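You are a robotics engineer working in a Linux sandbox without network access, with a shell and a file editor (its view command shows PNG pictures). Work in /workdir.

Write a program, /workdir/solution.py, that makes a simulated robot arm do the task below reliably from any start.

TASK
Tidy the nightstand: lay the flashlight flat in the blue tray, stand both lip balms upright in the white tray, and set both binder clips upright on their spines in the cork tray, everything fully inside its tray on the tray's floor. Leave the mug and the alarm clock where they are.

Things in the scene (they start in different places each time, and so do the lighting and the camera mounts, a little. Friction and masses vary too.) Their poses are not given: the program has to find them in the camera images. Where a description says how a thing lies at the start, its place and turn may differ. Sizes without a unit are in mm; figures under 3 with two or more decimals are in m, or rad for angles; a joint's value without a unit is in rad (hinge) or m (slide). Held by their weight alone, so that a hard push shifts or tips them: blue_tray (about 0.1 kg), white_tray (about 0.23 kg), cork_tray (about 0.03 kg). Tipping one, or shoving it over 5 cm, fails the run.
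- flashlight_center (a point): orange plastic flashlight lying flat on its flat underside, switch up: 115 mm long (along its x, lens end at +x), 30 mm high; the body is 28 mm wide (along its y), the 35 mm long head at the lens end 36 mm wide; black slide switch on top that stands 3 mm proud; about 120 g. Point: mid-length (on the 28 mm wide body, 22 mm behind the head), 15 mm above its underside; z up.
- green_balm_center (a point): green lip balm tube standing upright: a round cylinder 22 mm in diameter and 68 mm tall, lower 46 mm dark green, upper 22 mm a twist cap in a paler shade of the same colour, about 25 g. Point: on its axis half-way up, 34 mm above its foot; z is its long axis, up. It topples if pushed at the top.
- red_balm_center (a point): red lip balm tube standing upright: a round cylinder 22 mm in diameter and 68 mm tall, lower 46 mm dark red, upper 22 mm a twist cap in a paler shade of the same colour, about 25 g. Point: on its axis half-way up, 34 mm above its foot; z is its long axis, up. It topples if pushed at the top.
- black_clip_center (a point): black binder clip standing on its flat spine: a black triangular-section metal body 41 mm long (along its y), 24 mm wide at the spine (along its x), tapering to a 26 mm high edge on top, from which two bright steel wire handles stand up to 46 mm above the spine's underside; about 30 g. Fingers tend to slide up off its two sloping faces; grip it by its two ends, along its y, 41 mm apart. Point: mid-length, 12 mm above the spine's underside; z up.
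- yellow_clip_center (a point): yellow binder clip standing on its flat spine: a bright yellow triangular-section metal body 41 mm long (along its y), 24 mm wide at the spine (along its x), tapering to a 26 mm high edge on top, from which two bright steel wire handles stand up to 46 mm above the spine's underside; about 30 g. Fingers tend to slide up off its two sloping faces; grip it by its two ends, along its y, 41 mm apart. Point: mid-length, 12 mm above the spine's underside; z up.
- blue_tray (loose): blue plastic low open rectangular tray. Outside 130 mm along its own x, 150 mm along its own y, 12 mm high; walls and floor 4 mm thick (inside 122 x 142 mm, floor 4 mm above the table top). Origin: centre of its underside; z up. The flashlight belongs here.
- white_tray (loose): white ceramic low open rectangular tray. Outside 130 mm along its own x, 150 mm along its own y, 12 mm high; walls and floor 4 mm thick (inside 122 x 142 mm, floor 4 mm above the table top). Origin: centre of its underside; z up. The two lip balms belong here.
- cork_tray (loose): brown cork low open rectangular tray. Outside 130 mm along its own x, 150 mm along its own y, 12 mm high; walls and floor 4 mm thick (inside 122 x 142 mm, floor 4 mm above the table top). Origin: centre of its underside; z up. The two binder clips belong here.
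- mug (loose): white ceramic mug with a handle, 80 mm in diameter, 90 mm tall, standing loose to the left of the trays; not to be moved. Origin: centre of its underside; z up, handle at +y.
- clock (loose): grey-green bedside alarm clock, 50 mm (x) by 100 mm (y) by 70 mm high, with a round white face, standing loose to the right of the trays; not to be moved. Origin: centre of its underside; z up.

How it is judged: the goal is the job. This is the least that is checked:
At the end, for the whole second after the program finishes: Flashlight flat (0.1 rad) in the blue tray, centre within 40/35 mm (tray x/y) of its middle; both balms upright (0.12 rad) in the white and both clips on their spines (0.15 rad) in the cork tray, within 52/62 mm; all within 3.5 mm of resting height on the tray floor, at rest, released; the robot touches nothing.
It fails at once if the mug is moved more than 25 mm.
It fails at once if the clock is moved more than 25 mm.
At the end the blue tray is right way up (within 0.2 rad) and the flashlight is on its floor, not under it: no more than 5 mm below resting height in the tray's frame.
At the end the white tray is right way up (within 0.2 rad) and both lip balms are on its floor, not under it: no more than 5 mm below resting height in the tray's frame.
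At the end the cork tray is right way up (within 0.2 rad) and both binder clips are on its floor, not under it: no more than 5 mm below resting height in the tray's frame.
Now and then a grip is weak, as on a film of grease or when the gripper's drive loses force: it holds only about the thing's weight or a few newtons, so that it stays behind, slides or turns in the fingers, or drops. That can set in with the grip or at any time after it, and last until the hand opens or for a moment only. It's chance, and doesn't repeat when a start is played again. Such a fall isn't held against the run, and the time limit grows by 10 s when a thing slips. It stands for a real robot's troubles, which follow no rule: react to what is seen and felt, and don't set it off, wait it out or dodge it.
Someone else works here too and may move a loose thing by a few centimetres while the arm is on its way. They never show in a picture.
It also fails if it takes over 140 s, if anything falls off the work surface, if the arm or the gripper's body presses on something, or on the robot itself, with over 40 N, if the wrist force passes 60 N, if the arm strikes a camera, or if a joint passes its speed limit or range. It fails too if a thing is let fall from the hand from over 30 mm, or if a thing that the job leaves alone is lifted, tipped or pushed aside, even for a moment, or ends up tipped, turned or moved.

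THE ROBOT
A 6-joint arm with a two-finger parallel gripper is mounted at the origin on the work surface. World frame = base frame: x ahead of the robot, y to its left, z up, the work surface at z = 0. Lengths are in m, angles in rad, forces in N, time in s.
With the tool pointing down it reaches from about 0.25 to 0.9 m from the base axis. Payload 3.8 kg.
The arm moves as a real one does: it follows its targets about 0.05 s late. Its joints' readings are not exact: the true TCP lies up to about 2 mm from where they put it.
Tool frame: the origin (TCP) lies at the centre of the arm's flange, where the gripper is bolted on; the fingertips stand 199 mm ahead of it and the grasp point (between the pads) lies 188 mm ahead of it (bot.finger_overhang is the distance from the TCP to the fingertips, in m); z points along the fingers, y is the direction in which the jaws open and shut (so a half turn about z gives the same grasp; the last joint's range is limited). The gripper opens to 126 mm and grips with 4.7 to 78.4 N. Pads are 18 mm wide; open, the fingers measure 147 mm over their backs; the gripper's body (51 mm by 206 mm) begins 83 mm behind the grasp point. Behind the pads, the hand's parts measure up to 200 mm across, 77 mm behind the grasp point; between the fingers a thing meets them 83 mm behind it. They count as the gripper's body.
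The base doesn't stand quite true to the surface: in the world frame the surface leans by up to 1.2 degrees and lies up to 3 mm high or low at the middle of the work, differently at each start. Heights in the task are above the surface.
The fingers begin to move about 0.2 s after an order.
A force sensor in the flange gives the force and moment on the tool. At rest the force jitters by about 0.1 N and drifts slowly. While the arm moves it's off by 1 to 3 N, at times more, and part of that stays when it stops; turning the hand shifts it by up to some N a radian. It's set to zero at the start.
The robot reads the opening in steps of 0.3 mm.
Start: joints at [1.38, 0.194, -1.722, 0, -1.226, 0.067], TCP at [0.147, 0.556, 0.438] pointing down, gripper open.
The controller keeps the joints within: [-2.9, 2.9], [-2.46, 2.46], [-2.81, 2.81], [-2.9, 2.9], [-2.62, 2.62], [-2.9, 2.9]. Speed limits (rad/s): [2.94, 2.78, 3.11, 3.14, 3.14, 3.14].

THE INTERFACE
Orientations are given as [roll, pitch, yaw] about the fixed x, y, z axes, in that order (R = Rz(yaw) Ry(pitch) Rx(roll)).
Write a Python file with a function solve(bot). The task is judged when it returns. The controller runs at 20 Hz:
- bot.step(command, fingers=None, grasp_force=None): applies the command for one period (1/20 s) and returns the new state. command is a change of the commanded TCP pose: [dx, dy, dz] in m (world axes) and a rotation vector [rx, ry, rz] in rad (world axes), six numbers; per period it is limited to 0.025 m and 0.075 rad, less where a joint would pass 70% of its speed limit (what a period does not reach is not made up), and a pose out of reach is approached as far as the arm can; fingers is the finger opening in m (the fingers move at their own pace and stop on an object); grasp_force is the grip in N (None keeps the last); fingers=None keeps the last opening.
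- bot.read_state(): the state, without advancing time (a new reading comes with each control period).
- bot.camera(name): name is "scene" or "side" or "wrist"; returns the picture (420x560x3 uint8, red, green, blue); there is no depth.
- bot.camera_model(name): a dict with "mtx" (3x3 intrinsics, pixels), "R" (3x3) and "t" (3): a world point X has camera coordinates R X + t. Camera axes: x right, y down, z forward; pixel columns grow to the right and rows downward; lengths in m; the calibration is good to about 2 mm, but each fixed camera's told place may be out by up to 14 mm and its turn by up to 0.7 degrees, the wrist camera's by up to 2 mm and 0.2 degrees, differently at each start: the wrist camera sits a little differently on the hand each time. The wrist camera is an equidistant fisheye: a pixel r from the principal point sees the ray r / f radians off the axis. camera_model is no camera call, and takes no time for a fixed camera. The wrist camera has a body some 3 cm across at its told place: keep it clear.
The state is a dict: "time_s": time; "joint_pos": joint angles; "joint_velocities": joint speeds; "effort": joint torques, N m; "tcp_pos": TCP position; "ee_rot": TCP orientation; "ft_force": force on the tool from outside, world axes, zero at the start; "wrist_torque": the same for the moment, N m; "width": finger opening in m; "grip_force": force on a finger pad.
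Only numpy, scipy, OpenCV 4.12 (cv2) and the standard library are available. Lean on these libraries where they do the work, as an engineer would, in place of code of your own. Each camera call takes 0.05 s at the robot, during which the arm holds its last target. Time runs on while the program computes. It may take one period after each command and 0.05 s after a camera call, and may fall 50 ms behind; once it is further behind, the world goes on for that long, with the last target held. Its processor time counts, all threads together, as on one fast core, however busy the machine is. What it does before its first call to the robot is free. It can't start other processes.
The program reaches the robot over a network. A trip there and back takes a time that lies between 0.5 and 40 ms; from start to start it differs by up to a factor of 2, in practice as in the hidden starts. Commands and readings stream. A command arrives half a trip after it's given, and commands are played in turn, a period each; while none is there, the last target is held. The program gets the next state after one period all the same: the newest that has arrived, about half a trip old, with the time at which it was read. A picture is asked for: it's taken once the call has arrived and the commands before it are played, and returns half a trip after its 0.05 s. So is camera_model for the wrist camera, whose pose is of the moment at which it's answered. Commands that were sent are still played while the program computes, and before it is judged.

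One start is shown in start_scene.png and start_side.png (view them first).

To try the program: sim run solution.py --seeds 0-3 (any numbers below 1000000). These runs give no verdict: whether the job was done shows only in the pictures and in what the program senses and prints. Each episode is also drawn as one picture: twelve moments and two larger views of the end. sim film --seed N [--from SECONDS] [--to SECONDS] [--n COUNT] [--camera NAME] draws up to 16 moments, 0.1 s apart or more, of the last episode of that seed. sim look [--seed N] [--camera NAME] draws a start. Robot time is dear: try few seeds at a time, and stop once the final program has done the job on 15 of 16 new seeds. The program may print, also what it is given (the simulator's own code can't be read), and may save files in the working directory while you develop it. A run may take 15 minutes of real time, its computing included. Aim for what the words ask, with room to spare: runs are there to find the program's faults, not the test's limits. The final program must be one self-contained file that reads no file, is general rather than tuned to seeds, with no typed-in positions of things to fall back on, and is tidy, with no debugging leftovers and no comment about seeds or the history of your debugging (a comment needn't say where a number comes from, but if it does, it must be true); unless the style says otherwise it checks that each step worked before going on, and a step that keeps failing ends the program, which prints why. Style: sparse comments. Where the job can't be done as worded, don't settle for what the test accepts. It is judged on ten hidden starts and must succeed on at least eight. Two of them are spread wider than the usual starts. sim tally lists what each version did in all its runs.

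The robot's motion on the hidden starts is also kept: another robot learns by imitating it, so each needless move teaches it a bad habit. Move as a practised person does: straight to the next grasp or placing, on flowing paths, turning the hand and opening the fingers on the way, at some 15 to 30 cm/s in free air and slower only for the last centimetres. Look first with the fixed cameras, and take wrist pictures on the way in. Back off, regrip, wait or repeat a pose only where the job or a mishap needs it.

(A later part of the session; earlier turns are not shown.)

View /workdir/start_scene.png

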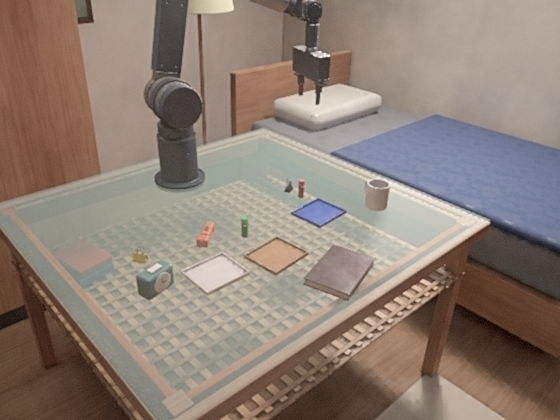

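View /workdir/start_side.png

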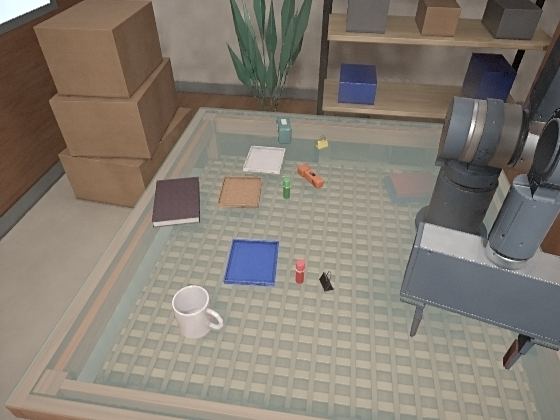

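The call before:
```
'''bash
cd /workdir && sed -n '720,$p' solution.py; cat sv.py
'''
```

```text

    def map_clutter(self, views):
        """Mark broad patches that both views show as neither glass nor a known body."""
        points = grid(WORK_MIDDLE, WORK_HALF, 0.015, CLUTTER_HEIGHT / 2)
        taken = np.all([norm(points - body.pos) > body.radius + 0.02 for body in self.bodies], axis=0)
        for view, error in zip(views, self.view_errors):
            features, clear = view.sample(view.project(points + np.append(error, 0)))
            taken &= clear & (off_glass(features) > 1)
        taken = cv2.dilate(cv2.erode(taken.astype(np.uint8), np.ones((5, 5))), np.ones((7, 7)))
        self.clutter = points[taken > 0] + CLUTTER_HEIGHT / 2 * UP

    def audit(self, views):
        """Reopen the job for any thing that the fixed cameras now show outside its tray."""
        for tray in self.trays:
            level = self.ground(tray.pos)
            trays = [search(view, tray, tray.pos[:2] + error, 0.06, [tray.rot], level)
                     for view, error in zip(views, self.view_errors)]
            for thing in (t for t in self.things if t.tray is tray):
                places = []
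                for view, (tray_score, tray_pose) in zip(views, trays):
                    score, pose = search(view, thing, tray_pose[:3, 3], 0.11, [thing.rot], level + TRAY_FLOOR)
                    pose[:2, 3] += tray.pos[:2] - tray_pose[:2, 3]
                    if min(score, tray_score) > 0.5:
                        places.append(pose)
                if places and all(tray.margin(apply(pose, thing.hull)).min() < -0.003 for pose in places):
                    thing.pose, thing.seen, thing.upset = places[0], False, True

    def on_rim(self, body, pose):
        if not body.upset:
            return False
        margins = [tray.margin(apply(pose, np.vstack(body.parts))) for tray in self.trays]
        return any(m.min() < -0.006 and m.max() > 0.002 for m in margins)

    def settle(self, view, body, pose):
        """Fit from a rough pose; a thing that came down across a tray's rim may lie askew."""
        pose = self.seat(body, pose)
        if not self.on_rim(body, pose):
            return fit(view, body, pose, LEVEL)
        pose[2, 3] = self.ground(pose[:3, 3]) + body.height(pose[:3, :3]) + 0.009
        return fit(view, body, pose, ASKEW)

    def fits_near(self, view, body, groups, reach):
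        fits = []
        for rots in groups:
            score, pose = search(view, body, body.pos, reach, rots, self.support(body, body.pos))
            if score > 0.15:
                fits += [self.settle(view, body, start) for start in (pose, *body.twins(pose))]
        return [f for f in fits if f.sighting.visible > (0.3 if body.upset or f.pose[2, 2] > 0.7 else 0.6)
                and not self.mug.covers(f.pose[:3, 3]) and not self.clock.covers(f.pose[:3, 3])]

    def best_fit(self, view, body, reach, thorough):
        def merit(f):
            unturned = abs((f.pose[:3, :3] * body.rot).sum(0)).min()
            habit = 0.2 if body in self.trays and body.seen else 0.04
            doubt = (0.03 if body.upset else 0.2) * (f.pose[2, 2] < 0.7)
            if body.seen and view.towards_eye(body.pos)[2] < 0.8 and f.pose[:3, 2] @ body.rot[:, 2] < -0.5:
                doubt += 0.3
            return f.quality + body.marks(view, f.pose) + habit * unturned - doubt

        fits = [self.settle(view, body, body.pose)] if body.seen or not body.upset else []
        if body.upset or not body.seen or fits[0].quality < 0.7:
            fits += self.fits_near(view, body, body.standing(), reach)
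        if thorough and max(map(merit, fits), default=0) < (body.sure_merit if body.upset else 0.55):
            fits += [f for f in self.fits_near(view, body, body.fallen(), reach) if f.quality > 0.62]
        return max(fits, key=merit, default=Fit(0.0, None, None))

    def track(self, view, body, reach=0.07, least=0.45, thorough=True):
        """Update a body from a wrist picture; False if it is not near where it was."""
        best = self.best_fit(view, body, reach, thorough)
        if thorough and best.quality < 0.68 and isinstance(body, (Clip, Tray)):
            # A flat face that mirrors a lamp shows white whatever its colour.
            body.glaring = True
            second = self.best_fit(view, body, reach, thorough)
            body.glaring = False
            if second.quality > max(best.quality + 0.05, 0.65) and body.marks(view, second.pose) > -0.06:
                best = second
        if best.quality < least:
            return False
        pose = best.pose
        body.upset |= pose[2, 2] < 0.9
        if not body.seen and not body.upset:
            self.correct_unseen(pose[:2, 3] - body.pos[:2])
        steep = view.to_camera[2, 2] < -0.93 and view.towards_eye(pose[:3, 3])[2] > 0.8
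        if steep and best.quality > 0.8 and best.sighting.visible > 0.55 and not body.upset:
            excess = pose[2, 3] - self.seat(body, pose)[2, 3]
            body.levels.append((*pose[:2, 3], self.ground(pose[:3, 3]) + excess))
            self.fit_plane()
        if not self.on_rim(body, pose):
            pose = adjust(best.sighting, pose, self.seat(body, pose), SEATED, 2.5)
        body.pose, body.seen = pose, True
        return True

    def correct_unseen(self, shift):
        """Carry the fixed cameras' error, as the wrist camera finds it, over to the other bodies."""
        before = np.median([(0, 0), *self.corrections], axis=0)
        self.corrections += 2 * [before + np.clip(shift, -0.025, 0.025)]
        change = np.median([(0, 0), *self.corrections], axis=0) - before
        self.view_errors -= change
        for body in self.bodies:
            if not body.seen:
                body.pose[:2, 3] += change

    def update(self, view, target, held=None):
        """Track the target and its nearest neighbours in view."""
        others = [b for b in self.trays + self.things if b not in (target, held)]
        others.sort(key=lambda b: norm(b.pos - target.pos) - b.radius)
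        for body in [b for b in others[:4] if Sighting(view, b, b.pose, 3).visible > 0.6][:2]:
            if not self.track(view, body, least=0.72, thorough=False) and body in self.things:
                sighting = Sighting(view, body, body.pose, 10)
                if sighting.visible > 0.9 and overlap(view, body, [body.pose])[0] < 0.35:
                    self.track(view, body, least=0.7)
        return self.track(view, target)

    def clearance(self, q, boxes, ignore):
        """Least distance from boxes fixed to the hand to the other bodies, for rows of q."""
        poses = hand_pose(q).astype(np.float32)
        cloud = np.vstack([self.clutter, *(apply(b.pose, b.cloud) for b in self.bodies if b is not ignore)])
        cloud = cloud[cloud[:, 2] > self.ground(cloud) + 0.006].astype(np.float32)
        least = np.full(len(q), 0.03)
        for half, centre in boxes:
            centres = poses[:, :3, :3] @ np.float32(centre) + poses[:, :3, 3]
            extent = abs(poses[:, :3, :3]) @ half + 0.03
            near = cloud[((cloud > (centres - extent).min(0)) & (cloud < (centres + extent).max(0))).all(1)]
            if len(near):
                local = poses[:, :3, :3].transpose(0, 2, 1) @ (near.T - centres[:, :, None])
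                least = np.minimum(least, (abs(local) - np.float32(half)[:, None]).max(1).min(1))
        return least


# ---------------------------------------------------------------- motion

Goal = namedtuple("Goal", "q opening drop creep cost blocked", defaults=(None, 0.0, 0.0, 0.0, False))


class Route:
    """Straight rise, arch over the obstacles and straight descent, with a speed profile."""

    RISEN, ABOVE, END = 10, 70, 110

    def __init__(self, start, rise, goal, clearance):
        self.clearance, self.creep, self.lands = clearance, goal.creep, goal.drop > 0
        self.at, self.speed, self.cruise = 0.0, 0.0, CRUISE
        a, b = start + rise * RAISE, goal.q + goal.drop * RAISE
        u = np.linspace(0, 1, self.ABOVE - self.RISEN + 1)
        arch = a + np.outer((1 - np.cos(np.pi * u)) / 2, b - a)
        if max(abs(a[4]), abs(b[4])) > 0.3 and abs(b[3] - a[3]) > 0.5:
            # Turning with the hand near upright keeps the wrist off its singularity.
            arch[:, 3] = a[3] + (b[3] - a[3]) * smoothstep((u - 0.12) / 0.76)
            arch[:, 4] = a[4] * smoothstep(1 - 2 * u) + b[4] * smoothstep(2 * u - 1)
        arch[:, 2] += min(0.15 * norm(b[:2] - a[:2]), 0.035) * self.hump(len(u)) * (1 if rise else u)
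        self.q = np.vstack([np.linspace(start, a, self.RISEN, endpoint=False), arch[:-1],
                            np.linspace(b, goal.q, self.END - self.ABOVE + 1)])
        self.clear_from(self.RISEN)
        self.retime()

    @staticmethod
    def hump(count):
        return 1 - abs(np.linspace(-1, 1, count)) ** 2.5

    def clear_from(self, first):
        span = self.q[first:self.ABOVE + 1]
        probes = np.linspace(0, len(span) - 1, 21).astype(int)
        xy = span[probes, :2]
        for _ in range(10):
            gaps = self.clearance(span[probes])
            wanted = np.minimum(gaps[0] + 0.2 * norm(xy - xy[0]), gaps[-1] + 0.2 * norm(xy - xy[-1]))
            if (gaps > np.minimum(0.7 * wanted - 0.002, 0.02))[1:-1].all():
                break
            span[:, 2] += 0.012 * self.hump(len(span))

    def retarget(self, goal, by):
        first = int(np.ceil(self.at))
        self.q[first:] += np.outer(smoothstep((np.arange(first, self.END + 1) - first) / max(by - first, 6)),
                                   goal.q - self.q[-1])
        if first < self.ABOVE - 6:
            self.clear_from(first)
        self.creep, self.cruise = goal.creep, np.clip(self.speed, 0.15, 0.2)
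        self.retime()

    def retime(self):
        moves = np.diff(self.q, axis=0) * (1, 1, 1, TURN_RADIUS, 1.3 * TURN_RADIUS)
        swing = abs(np.diff(joint_angles(self.q), axis=0)).max(1)
        lengths = np.maximum(norm(moves), swing * CRUISE / JOINT_SPEED) + 1e-9
        self.arc = np.append(0, np.cumsum(lengths))
        bend = norm(np.diff(moves / lengths[:, None], axis=0)) / np.maximum(lengths[1:], 0.001)
        limit = np.minimum(self.cruise, np.sqrt(ACCELERATION / (np.pad(bend, 1) + 1e-6)))
        left = np.maximum(self.arc[-1] - self.arc - self.creep, 0)
        limit = np.minimum(limit, CREEP_SPEED + (4 if self.lands else 12) * left)
        reserve = limit ** 2 + 2 * ACCELERATION * self.arc
        self.limit = np.sqrt(np.minimum.accumulate(reserve[::-1])[::-1] - 2 * ACCELERATION * self.arc)

    def advance(self):
        index = np.arange(len(self.q))
        s = np.interp(self.at, index, self.arc)
        allowed = np.interp(s + 0.5 * self.speed * PERIOD, self.arc, self.limit)
        self.speed = min(self.speed + ACCELERATION * PERIOD, allowed)
        self.at = np.interp(s + self.speed * PERIOD, self.arc, index)
        return np.array([np.interp(self.at, index, column) for column in self.q.T])

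    def best_sight(self, body):
        """Index for an early wrist picture of the body, or None on a short route."""
        before = self.arc[self.ABOVE] - self.arc
        index = np.flatnonzero((before > 0.04) & (before < 0.18))
        index = index[index > self.RISEN + 8]
        if not len(index):
            return None
        around = body.pos + cylinder(0.7 * body.radius + 0.025, 0)
        local = (around - self.q[index, None, :3]) @ hand_pose(self.q[index])[:, :3, :3]
        x, y, z = np.moveaxis(local, -1, 0)
        in_view = (x > 0.005 - 0.4 * z) & (x < 0.115 + 0.25 * z) & (abs(y) < 0.09 + 0.5 * z)
        return index[np.argmax(in_view.mean(1) - 2 * abs(before[index] - 0.11))]


class Arm:
    def __init__(self, bot):
        self.bot = bot
        self.state = bot.read_state()
        model = bot.camera_model("wrist")
        self.wrist_mtx = model["mtx"]
        self.target = self.hand()
        self.mount = np.linalg.inv(frame(model["R"], model["t"]) @ self.target)
        self.q = np.array([*self.target[:3, 3], self.state["ee_rot"][2], 0.0])
        self.velocity = np.zeros(5)
        self.opening, self.force = self.state["width"], Thing.force
        self.held_width = None
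        self.loads, self.free_load = [0.0], 0.0

    def hand(self):
        rot = Rotation.from_euler("xyz", self.state["ee_rot"]).as_matrix()
        return frame(rot, self.state["tcp_pos"] + GRASP_DEPTH * rot[:, 2])

    def boxes(self, opening):
        """The wrist, the flange link, the camera and the hand."""
        return [((0.075, 0.085, 0.05), (0, 0, -GRASP_DEPTH - WRIST_LENGTH)),
                ((0.032, 0.032, 0.05), (0, 0, -GRASP_DEPTH - 0.05)),
                ((0.02, 0.02, 0.02), self.mount[:3, 3]), *hand_boxes(opening)]

    def step(self, q):
        target = hand_pose(q)
        shift = apply(target, -GRASP_DEPTH * UP) - apply(self.target, -GRASP_DEPTH * UP)
        spin = cv2.Rodrigues(target[:3, :3] @ self.target[:3, :3].T)[0]
        self.state = self.bot.step(np.append(shift, spin), self.opening, self.force)
        self.velocity, self.q, self.target = q - self.q, q, target
        self.loads.append(self.state["ft_force"][2])
        if self.held_width and abs(self.state["width"] - self.held_width) > 0.005:
            raise Mishap("it slipped")

    def resync(self):
        """At rest, make up for any command that the controller cut short."""
        hand = self.hand()
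        if norm((hand - self.target)[:3, 3]) > 0.008 or abs(hand - self.target).max() > 0.03:
            yaw = self.q[3] + (self.state["ee_rot"][2] - self.q[3] + np.pi) % (2 * np.pi) - np.pi
            self.target, self.q = hand, np.array([*hand[:3, 3], yaw, self.state["ee_rot"][1]])

    def wait(self, steps, until=lambda: False):
        for _ in range(steps):
            if until():
                return True
            self.step(self.q)
        return until()

    @property
    def load(self):
        return self.loads[-1] - self.free_load

    def lift_off(self):
        """Raise the fingertips just clear of what they press on."""
        level, peak = self.hand()[2, 3], self.load
        # Joint friction holds the arm until its target is several millimetres ahead.
        for lead in np.arange(0.004, 0.013, 0.0005):
            self.step(self.q + (level + lead - self.q[2]) * RAISE)
            if self.load < max(0.5 * peak, TOUCH_FORCE):
                break
        self.step(self.q + (level + 0.001 - self.q[2]) * RAISE)

    def close_on(self, width, force):
        self.opening, self.force = 0.0, force
        settled = 0
        for _ in range(20):
            self.step(self.q)
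            if self.load > 4 * TOUCH_FORCE:
                self.lift_off()
            gap = self.state["width"] - width
            settled += abs(gap) < 0.002
            if gap < -0.5 * width or settled > 3 or settled and self.state["grip_force"] > 0.8 * force:
                break

    def open_to(self, opening):
        enough = 0.4 * self.state["width"] + 0.6 * opening - 0.001
        self.opening = max(opening, self.state["width"])
< truncated lines 291-366 >
...leased = None
        self.rise = 0.0

    def run(self):
        self.world.survey(self.arm.fixed_views())
        while True:
            if self.arm.state["time_s"] > TIME_LIMIT:
                raise JobFailed("time has run out")
            if self.hold is None:
                thing = self.choose()
            try:
                if thing:
                    if self.hold is not None or self.pick(thing):
                        self.place(thing)
                elif self.withdraw():
                    return
            except Mishap as mishap:
                self.recover(self.released or thing, mishap)

    def choose(self):
        """First thing of the shortest round, with dropped ones early and hemmed-in ones late."""
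        todo = [thing for thing in self.world.things if not thing.in_place()]
        first = {}
        for thing in todo:
            goal = self.grasp(thing, self.arm.q, 0.0)
            first[thing] = 0.3 * max(goal.cost - 0.4, 0) + 3 * goal.blocked - 1.2 * thing.upset

        def length(order):
            stops = [self.arm.q[:3]] + [pos for thing in order for pos in (thing.pos, thing.tray.pos)]
            return norm(np.diff(stops, axis=0)).sum() + first[order[0]]

        return min(permutations(todo), key=length)[0] if todo else None

    def strain(self, q, boxes, thing):
        """Cost of hand poses for being near obstacles, the table or the joints' limits."""
        cost = 3 * np.maximum(1 - self.world.clearance(q, boxes, thing) / 0.016, 0) ** 2
        joints = joint_angles(q)
        cost += 30 * (np.maximum(JOINT_LOW - joints, 0) + np.maximum(joints - JOINT_HIGH, 0)).sum(1)
        camera = (hand_pose(q) @ self.arm.mount)[:, :3, 3]
        return cost + 300 * np.maximum(0.075 - camera[:, 2], 0)

    def grasp(self, thing, near, loyalty):
        """Best grasp of the thing as it lies, preferring little turning from the pose near."""
        yaws, width = thing.jaws()
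        point = apply(thing.pose, thing.grip_point)
        floor = self.world.support(thing, point) + 0.001
        rows, costs = [], []
        for yaw in np.add.outer(yaws, np.pi * np.arange(-2, 2)).ravel():
            twist = abs(yaw - np.arctan2(point[1], point[0]))
            # A fallen thing is taken with the hand tilted one way and stood up by tilting it the other.
            tip = np.arctan2(thing.pose[:2, 2] @ (np.cos(yaw), np.sin(yaw)), thing.pose[2, 2])
            for share in (0.0, 0.15, 0.25, 0.35, 0.42, 0.5) if abs(tip) > 0.6 else (0.0,):
                pitch = share * np.clip(tip, -1.8, 1.8)
                if twist < 2.8:
                    rows.append((*point[:2], max(point[2], floor + fingertip_depth(pitch)), yaw, pitch))
                    costs.append(0.15 * twist ** 2 + 8 * max(abs(tip - pitch) - 0.85, 0) + 1.5 * (pitch < 0))
        q, costs = np.array(rows), np.array(costs)
        costs += loyalty * abs(q[:, 3:] - near[3:]).sum(1)
        cost = np.inf
        for gap, lift, price in GRIP_COMPROMISES:
            if costs.min() + price < cost:
                tried = min(width + 2 * gap, FULL_OPENING)
                total = costs + price + self.strain(q + lift * RAISE, self.arm.boxes(tried), thing)
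                if total.min() < cost:
                    cost, chosen, opening = total.min(), q[np.argmin(total)] + lift * RAISE, tried
        heights = np.arange(0, 0.07, 0.004)
        gaps = self.world.clearance(chosen + np.outer(heights, RAISE), hand_boxes(opening), thing)
        tight = heights[gaps < 0.002]
        creep = tight.max() + 0.006 if len(tight) else 0.008 * self.world.on_rim(thing, thing.pose)
        if thing.lean > 0.6 and not isinstance(thing, Flashlight):
            # It lies so low that the fingertips must feel for the surface.
            chosen[2] -= 0.005
            creep = max(creep + 0.005, 0.012)
        drop = max(thing.top + 0.022 + TIP - chosen[2], creep + 0.012)
        return Goal(chosen, opening, drop, creep, cost, blocked=len(tight) > 0)

    def held_box(self, thing):
        points = apply(self.hold, thing.hull)
        return np.ptp(points, axis=0) / 2, (points.max(0) + points.min(0)) / 2

    def berth(self, thing, near, loyalty):
        """Best hand pose to stand the held thing in its tray, ending a little below contact."""
        tray = thing.tray
        pitch = np.clip(np.arctan2(-self.hold[0, 2], -self.hold[2, 2]), -MAX_PITCH, MAX_PITCH)
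        carried = hand_pose((0, 0, 0, 0, pitch)) @ self.hold
        heading = np.arctan2(tray.pose[1, 0], tray.pose[0, 0]) - np.arctan2(carried[1, 0], carried[0, 0])
        z = self.world.ground(tray.pos) + TRAY_FLOOR + thing.height(carried[:3, :3])
        rows = []
        for spot, angle in thing.berths:
            x, y, _ = apply(tray.pose, (*spot, 0))
            bearing = np.arctan2(y, x)
            yaw = bearing + (heading + angle - bearing + np.pi) % (2 * np.pi) - np.pi
            rows.append((*((x, y, z) - turn(2, yaw) @ carried[:3, 3]), yaw, pitch))
        q = np.array(rows)
        opening = min(self.arm.held_width + 0.02, FULL_OPENING)
        cost = self.strain(q, [*self.arm.boxes(opening), self.held_box(thing)], thing)
        cost += loyalty * (abs(q[:, 3] - near[3]) + 8 * norm(q[:, :2] - near[:2])) + 0.1 * (q[:, 3] - bearing) ** 2
        # With the tray's middle ahead of the hand, the wrist camera sees more of the tray.
        cost -= 4 * ((tray.pos - q[:, :3]) * turn(2, q[:, 3])[:, :, 0]).sum(1)
        for mate in self.world.things:
            if mate is not thing:
                cost += 40 * np.maximum(0.06 - norm(q[:, :2] - mate.pos[:2]), 0)
        return Goal(q[np.argmin(cost)] - OVERTRAVEL * RAISE, opening, OVERTRAVEL + LIFT,
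                    OVERTRAVEL + (0.008 if thing.upset else 0.002), cost.min())

    def approach(self, thing, aim, look):
        """Travel to above the goal, re-aiming from wrist pictures; return the rest of the route."""
        arm = self.arm
        goal = aim(thing, arm.q, loyalty=0.6)

        def clearance(q):
            held = [] if self.hold is None else [self.held_box(thing)]
            return self.world.clearance(q, arm.boxes(goal.opening) + held, thing if held else None)

        for _ in range(4):
            route = Route(arm.q, self.rise, goal, clearance)
            arm.follow(route, Route.RISEN)
            self.rise = 0.0
            self.check_released()
            if self.hold is None:
                arm.opening = goal.opening
            target = thing if self.hold is None else thing.tray
            sight = route.best_sight(target)
            if sight and (not target.seen or thing.upset or target is thing and route.arc[sight] > 0.15):
                arm.follow(route, sight)
                look(thing)
                goal = aim(thing, goal.q, loyalty=1.5)
                route.retarget(goal, Route.ABOVE)
            arm.follow(route, Route.ABOVE - 1)
            if not look(thing):
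                raise Mishap("it is not where it was")
            planned, goal = goal, aim(thing, goal.q, loyalty=2.5)
            if norm((goal.q - planned.q) * (1, 1, 0.5, 0.04, 0.04)) < 0.008:
                route.retarget(goal, Route.ABOVE + 18)
                return route, goal
            arm.brake()
        raise Mishap("its goal keeps moving")

    def look_at_thing(self, thing):
        return self.world.update(self.arm.wrist_view()[0], thing)

    def look_at_tray(self, thing):
        view, hand = self.arm.wrist_view()
        self.measure_hold(view, hand, thing)
        for part in thing.parts:
            view.hide(apply(hand @ self.hold, part), 5)
        found = self.world.update(view, thing.tray, held=thing)
        if not thing.upset:
            # A better estimate of the surface also tells how high up the thing was gripped.
            self.hold[2, 3] -= thing.pos[2] - self.lifted_from[2]
            self.lifted_from = thing.pos.copy()
        return found or thing.tray.seen and Sighting(view, thing.tray, thing.tray.pose, 3).visible < 0.5

    def measure_hold(self, view, hand, thing):
        """Notice whether the thing has slid or turned between the pads."""
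        loose = tolerance((0.003, 0.003, 0.005), (0.02, 0.2, 0.02), hand[:3, :3])
        expected = hand @ self.hold
        if Sighting(view, thing, expected, 6).agreement(expected, 5) > 0.7:
            return
        starts = [frame(np.eye(3), -slide * UP) @ hand @ frame(turn(1, angle), 0) @ self.hold
                  for angle in np.linspace(-1.2, 1.2, 17) for slide in (0, 0.008, 0.016, 0.026)]
        ranked = np.argsort(-overlap(view, thing, starts))
        fits = [fit(view, thing, expected, 30 * loose), fit(view, thing, expected, loose),
                *(fit(view, thing, starts[k], loose) for k in ranked[:3])]
        merits = overlap(view, thing, [f.pose for f in fits]) + [f.quality for f in fits]
        if merits.max() > max(merits[0] + 0.3, 1.4):
            print(f"The {thing.name} has shifted in the fingers.")
            self.hold, thing.upset = squared(np.linalg.inv(hand) @ fits[np.argmax(merits)].pose), True

    def pick(self, thing):
        arm = self.arm
        route, goal = self.approach(thing, self.grasp, self.look_at_thing)
        if thing.in_place() or goal.blocked and self.choose() is not thing:
            arm.brake()
            return False
        arm.opening = goal.opening
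        self.rise = goal.drop
        if arm.descend(route) and arm.q[2] > goal.q[2] + goal.creep + 0.009:
            raise Mishap("the fingers met something on the way down")
        width = thing.jaws()[1]
        arm.close_on(width, thing.force)
        if abs(arm.state["width"] - width) > 0.004:
            closed = arm.state["width"]
            arm.open_to(goal.opening)
            raise Mishap(f"the fingers closed to {1000 * closed:.0f} mm")
        arm.held_width = arm.state["width"]
        self.hold = squared(np.linalg.inv(arm.hand()) @ thing.pose)
        self.lifted_from = thing.pos.copy()
        self.rise = LIFT
        return True

    def place(self, thing):
        arm = self.arm
        route, goal = self.approach(thing, self.berth, self.look_at_tray)
        firm = arm.descend(route)
        pose = arm.hand() @ self.hold
        if firm and not thing.upset:
            self.world.note_contact(self.lifted_from, pose[:3, 3])
        thing.pose = self.world.seat(thing, frame(turn(2, np.arctan2(pose[1, 0], pose[0, 0])), pose[:3, 3]))
        thing.seen = True
        thing.upset |= route.at == Route.END
        arm.held_width, self.hold = None, None
        arm.open_to(goal.opening)
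        self.released = thing
        self.rise = thing.top + 0.015 + TIP - arm.q[2]

    def check_released(self):
        thing = self.released
        if thing:
            if not (self.look_at_thing(thing) and thing.in_place()):
                raise Mishap("it does not stand right in its tray")
            thing.upset, self.released = False, None

    def lift_to(self, z, opening=None):
        arm = self.arm
        goal = Goal(np.array([*arm.q[:2], max(z, arm.q[2] + self.rise + 0.005), arm.q[3], 0.0]))
        route = Route(arm.q, self.rise, goal, lambda q: np.ones(len(q)))
        arm.follow(route, Route.RISEN + 15)
        arm.opening = opening or arm.opening
        arm.follow(route, Route.END)
        if opening:
            arm.wait(10, lambda: arm.state["width"] > 0.8 * opening)
        self.rise = 0.0

    def withdraw(self):
        self.lift_to(LOOK_HEIGHT)
        self.check_released()
        self.world.audit(self.arm.fixed_views())
        return all(thing.in_place() for thing in self.world.things)

    def recover(self, thing, mishap):
        arm, world = self.arm, self.world
        print(f"Trouble with the {thing.name}: {mishap}.")
        width, arm.held_width = arm.held_width, None
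        arm.brake()
        self.released = None
        thing.seen, thing.upset = False, True
        thing.mishaps += 1
        if thing.mishaps > MAX_MISHAPS:
            self.lift_to(LOOK_HEIGHT)
            raise JobFailed(f"the {thing.name} keeps failing: {mishap}")
        if self.hold is not None:
            gone = arm.wait(5, lambda: arm.state["width"] < 0.004)
            pose = arm.hand() @ self.hold
            if abs(arm.state["width"] - width) < 0.003:
                self.find(thing.tray)
                arm.held_width = width
                return
            if not gone and pose[2, 3] - world.seat(thing, pose)[2, 3] > SLIP_SAG + 0.022:
                # Caught by a narrower part, such as a clip's handles, and too high to let go.
                arm.held_width = arm.state["width"]
                self.hold[2, 3] += SLIP_SAG
                self.rise = SLIP_SAG
                return
            thing.pose, self.hold = world.seat(thing, pose), None
            if not gone:
                arm.open_to(min(width + 0.015, FULL_OPENING))
        self.find(thing)

    def find(self, body):
        """Rise clear and look for a body again, however it now lies."""
        arm, world = self.arm, self.world
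        for height in (LOOK_HEIGHT, 2 * LOOK_HEIGHT):
            self.lift_to(height, LOOK_OPENING if self.hold is None else None)
            if world.track(arm.wrist_view()[0], body, reach=height, least=0.65):
                return
            hits = world.spot(arm.fixed_views(), body)
            if hits:
                world.adopt(body, hits)
                return
        raise JobFailed(f"the {body.name} cannot be found")


def solve(bot):
    try:
        Job(bot).run()
        print("Done: everything was seen in its tray.")
    except JobFailed as failure:
        print("Stopped:", failure)
from rv import *
import time
class Bot:
    def __init__(s,d): s.d=d
    def read_state(s): return s.d['state']
    def camera(s,n): return s.d[n][0]
    def camera_model(s,n): return (s.d if n in s.d else D0)[n][1]
D0=pickle.load(open('data/s0.pkl','rb')); rows=[]; T=[]
for sd in range(60):
    d=pickle.load(open(f'data/s{sd}.pkl','rb')); w=World(); hits={}; sp=w.spot
    w.spot=lambda v,b:hits.setdefault(b,sp(v,b))
    t=time.time(); V=Arm(Bot(d)).fixed_views(); w.survey(V); T.append(time.time()-t); row=[]
    for b in w.bodies:
        h=hits[b]; e=(h[0][1]-h[1][1])[:2,3]-(w.view_errors[0]-w.view_errors[1]); yw=[np.arctan2(x[1][1,0],x[1][0,0]) for x in h]
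        if b in w.things+w.trays and(norm(e)>.035 or min(h[0][0],h[1][0])<.3) or b in w.trays and abs(b.pose[0,0])<.9 or h[0][0]<.35: print(sd,b.name,e*1000,np.array([h[0][0],h[1][0]]),np.array(yw))
        p=V[0].project(b.pos+np.append(w.view_errors[0],0)); k=int(2.6*b.radius*396/norm(b.pos-V[0].eye))+8
        row.append(cv2.resize(cv2.getRectSubPix(d['side'][0],(k,k),tuple(p)),(56,56)))
    rows.append(np.hstack(row)); c=w.clutter
    if len(c)<60 or c[:,0].min()<.7: print(sd,'clutter',len(c),c.min(0) if len(c) else 0)
print(np.max(T),np.mean(T))
cv2.imwrite('pics/w.png',np.hstack([np.pad(np.vstack(rows[i:i+20]),((0,0),(0,10),(0,0))) for i in (0,20,40)])[...,::-1])
```

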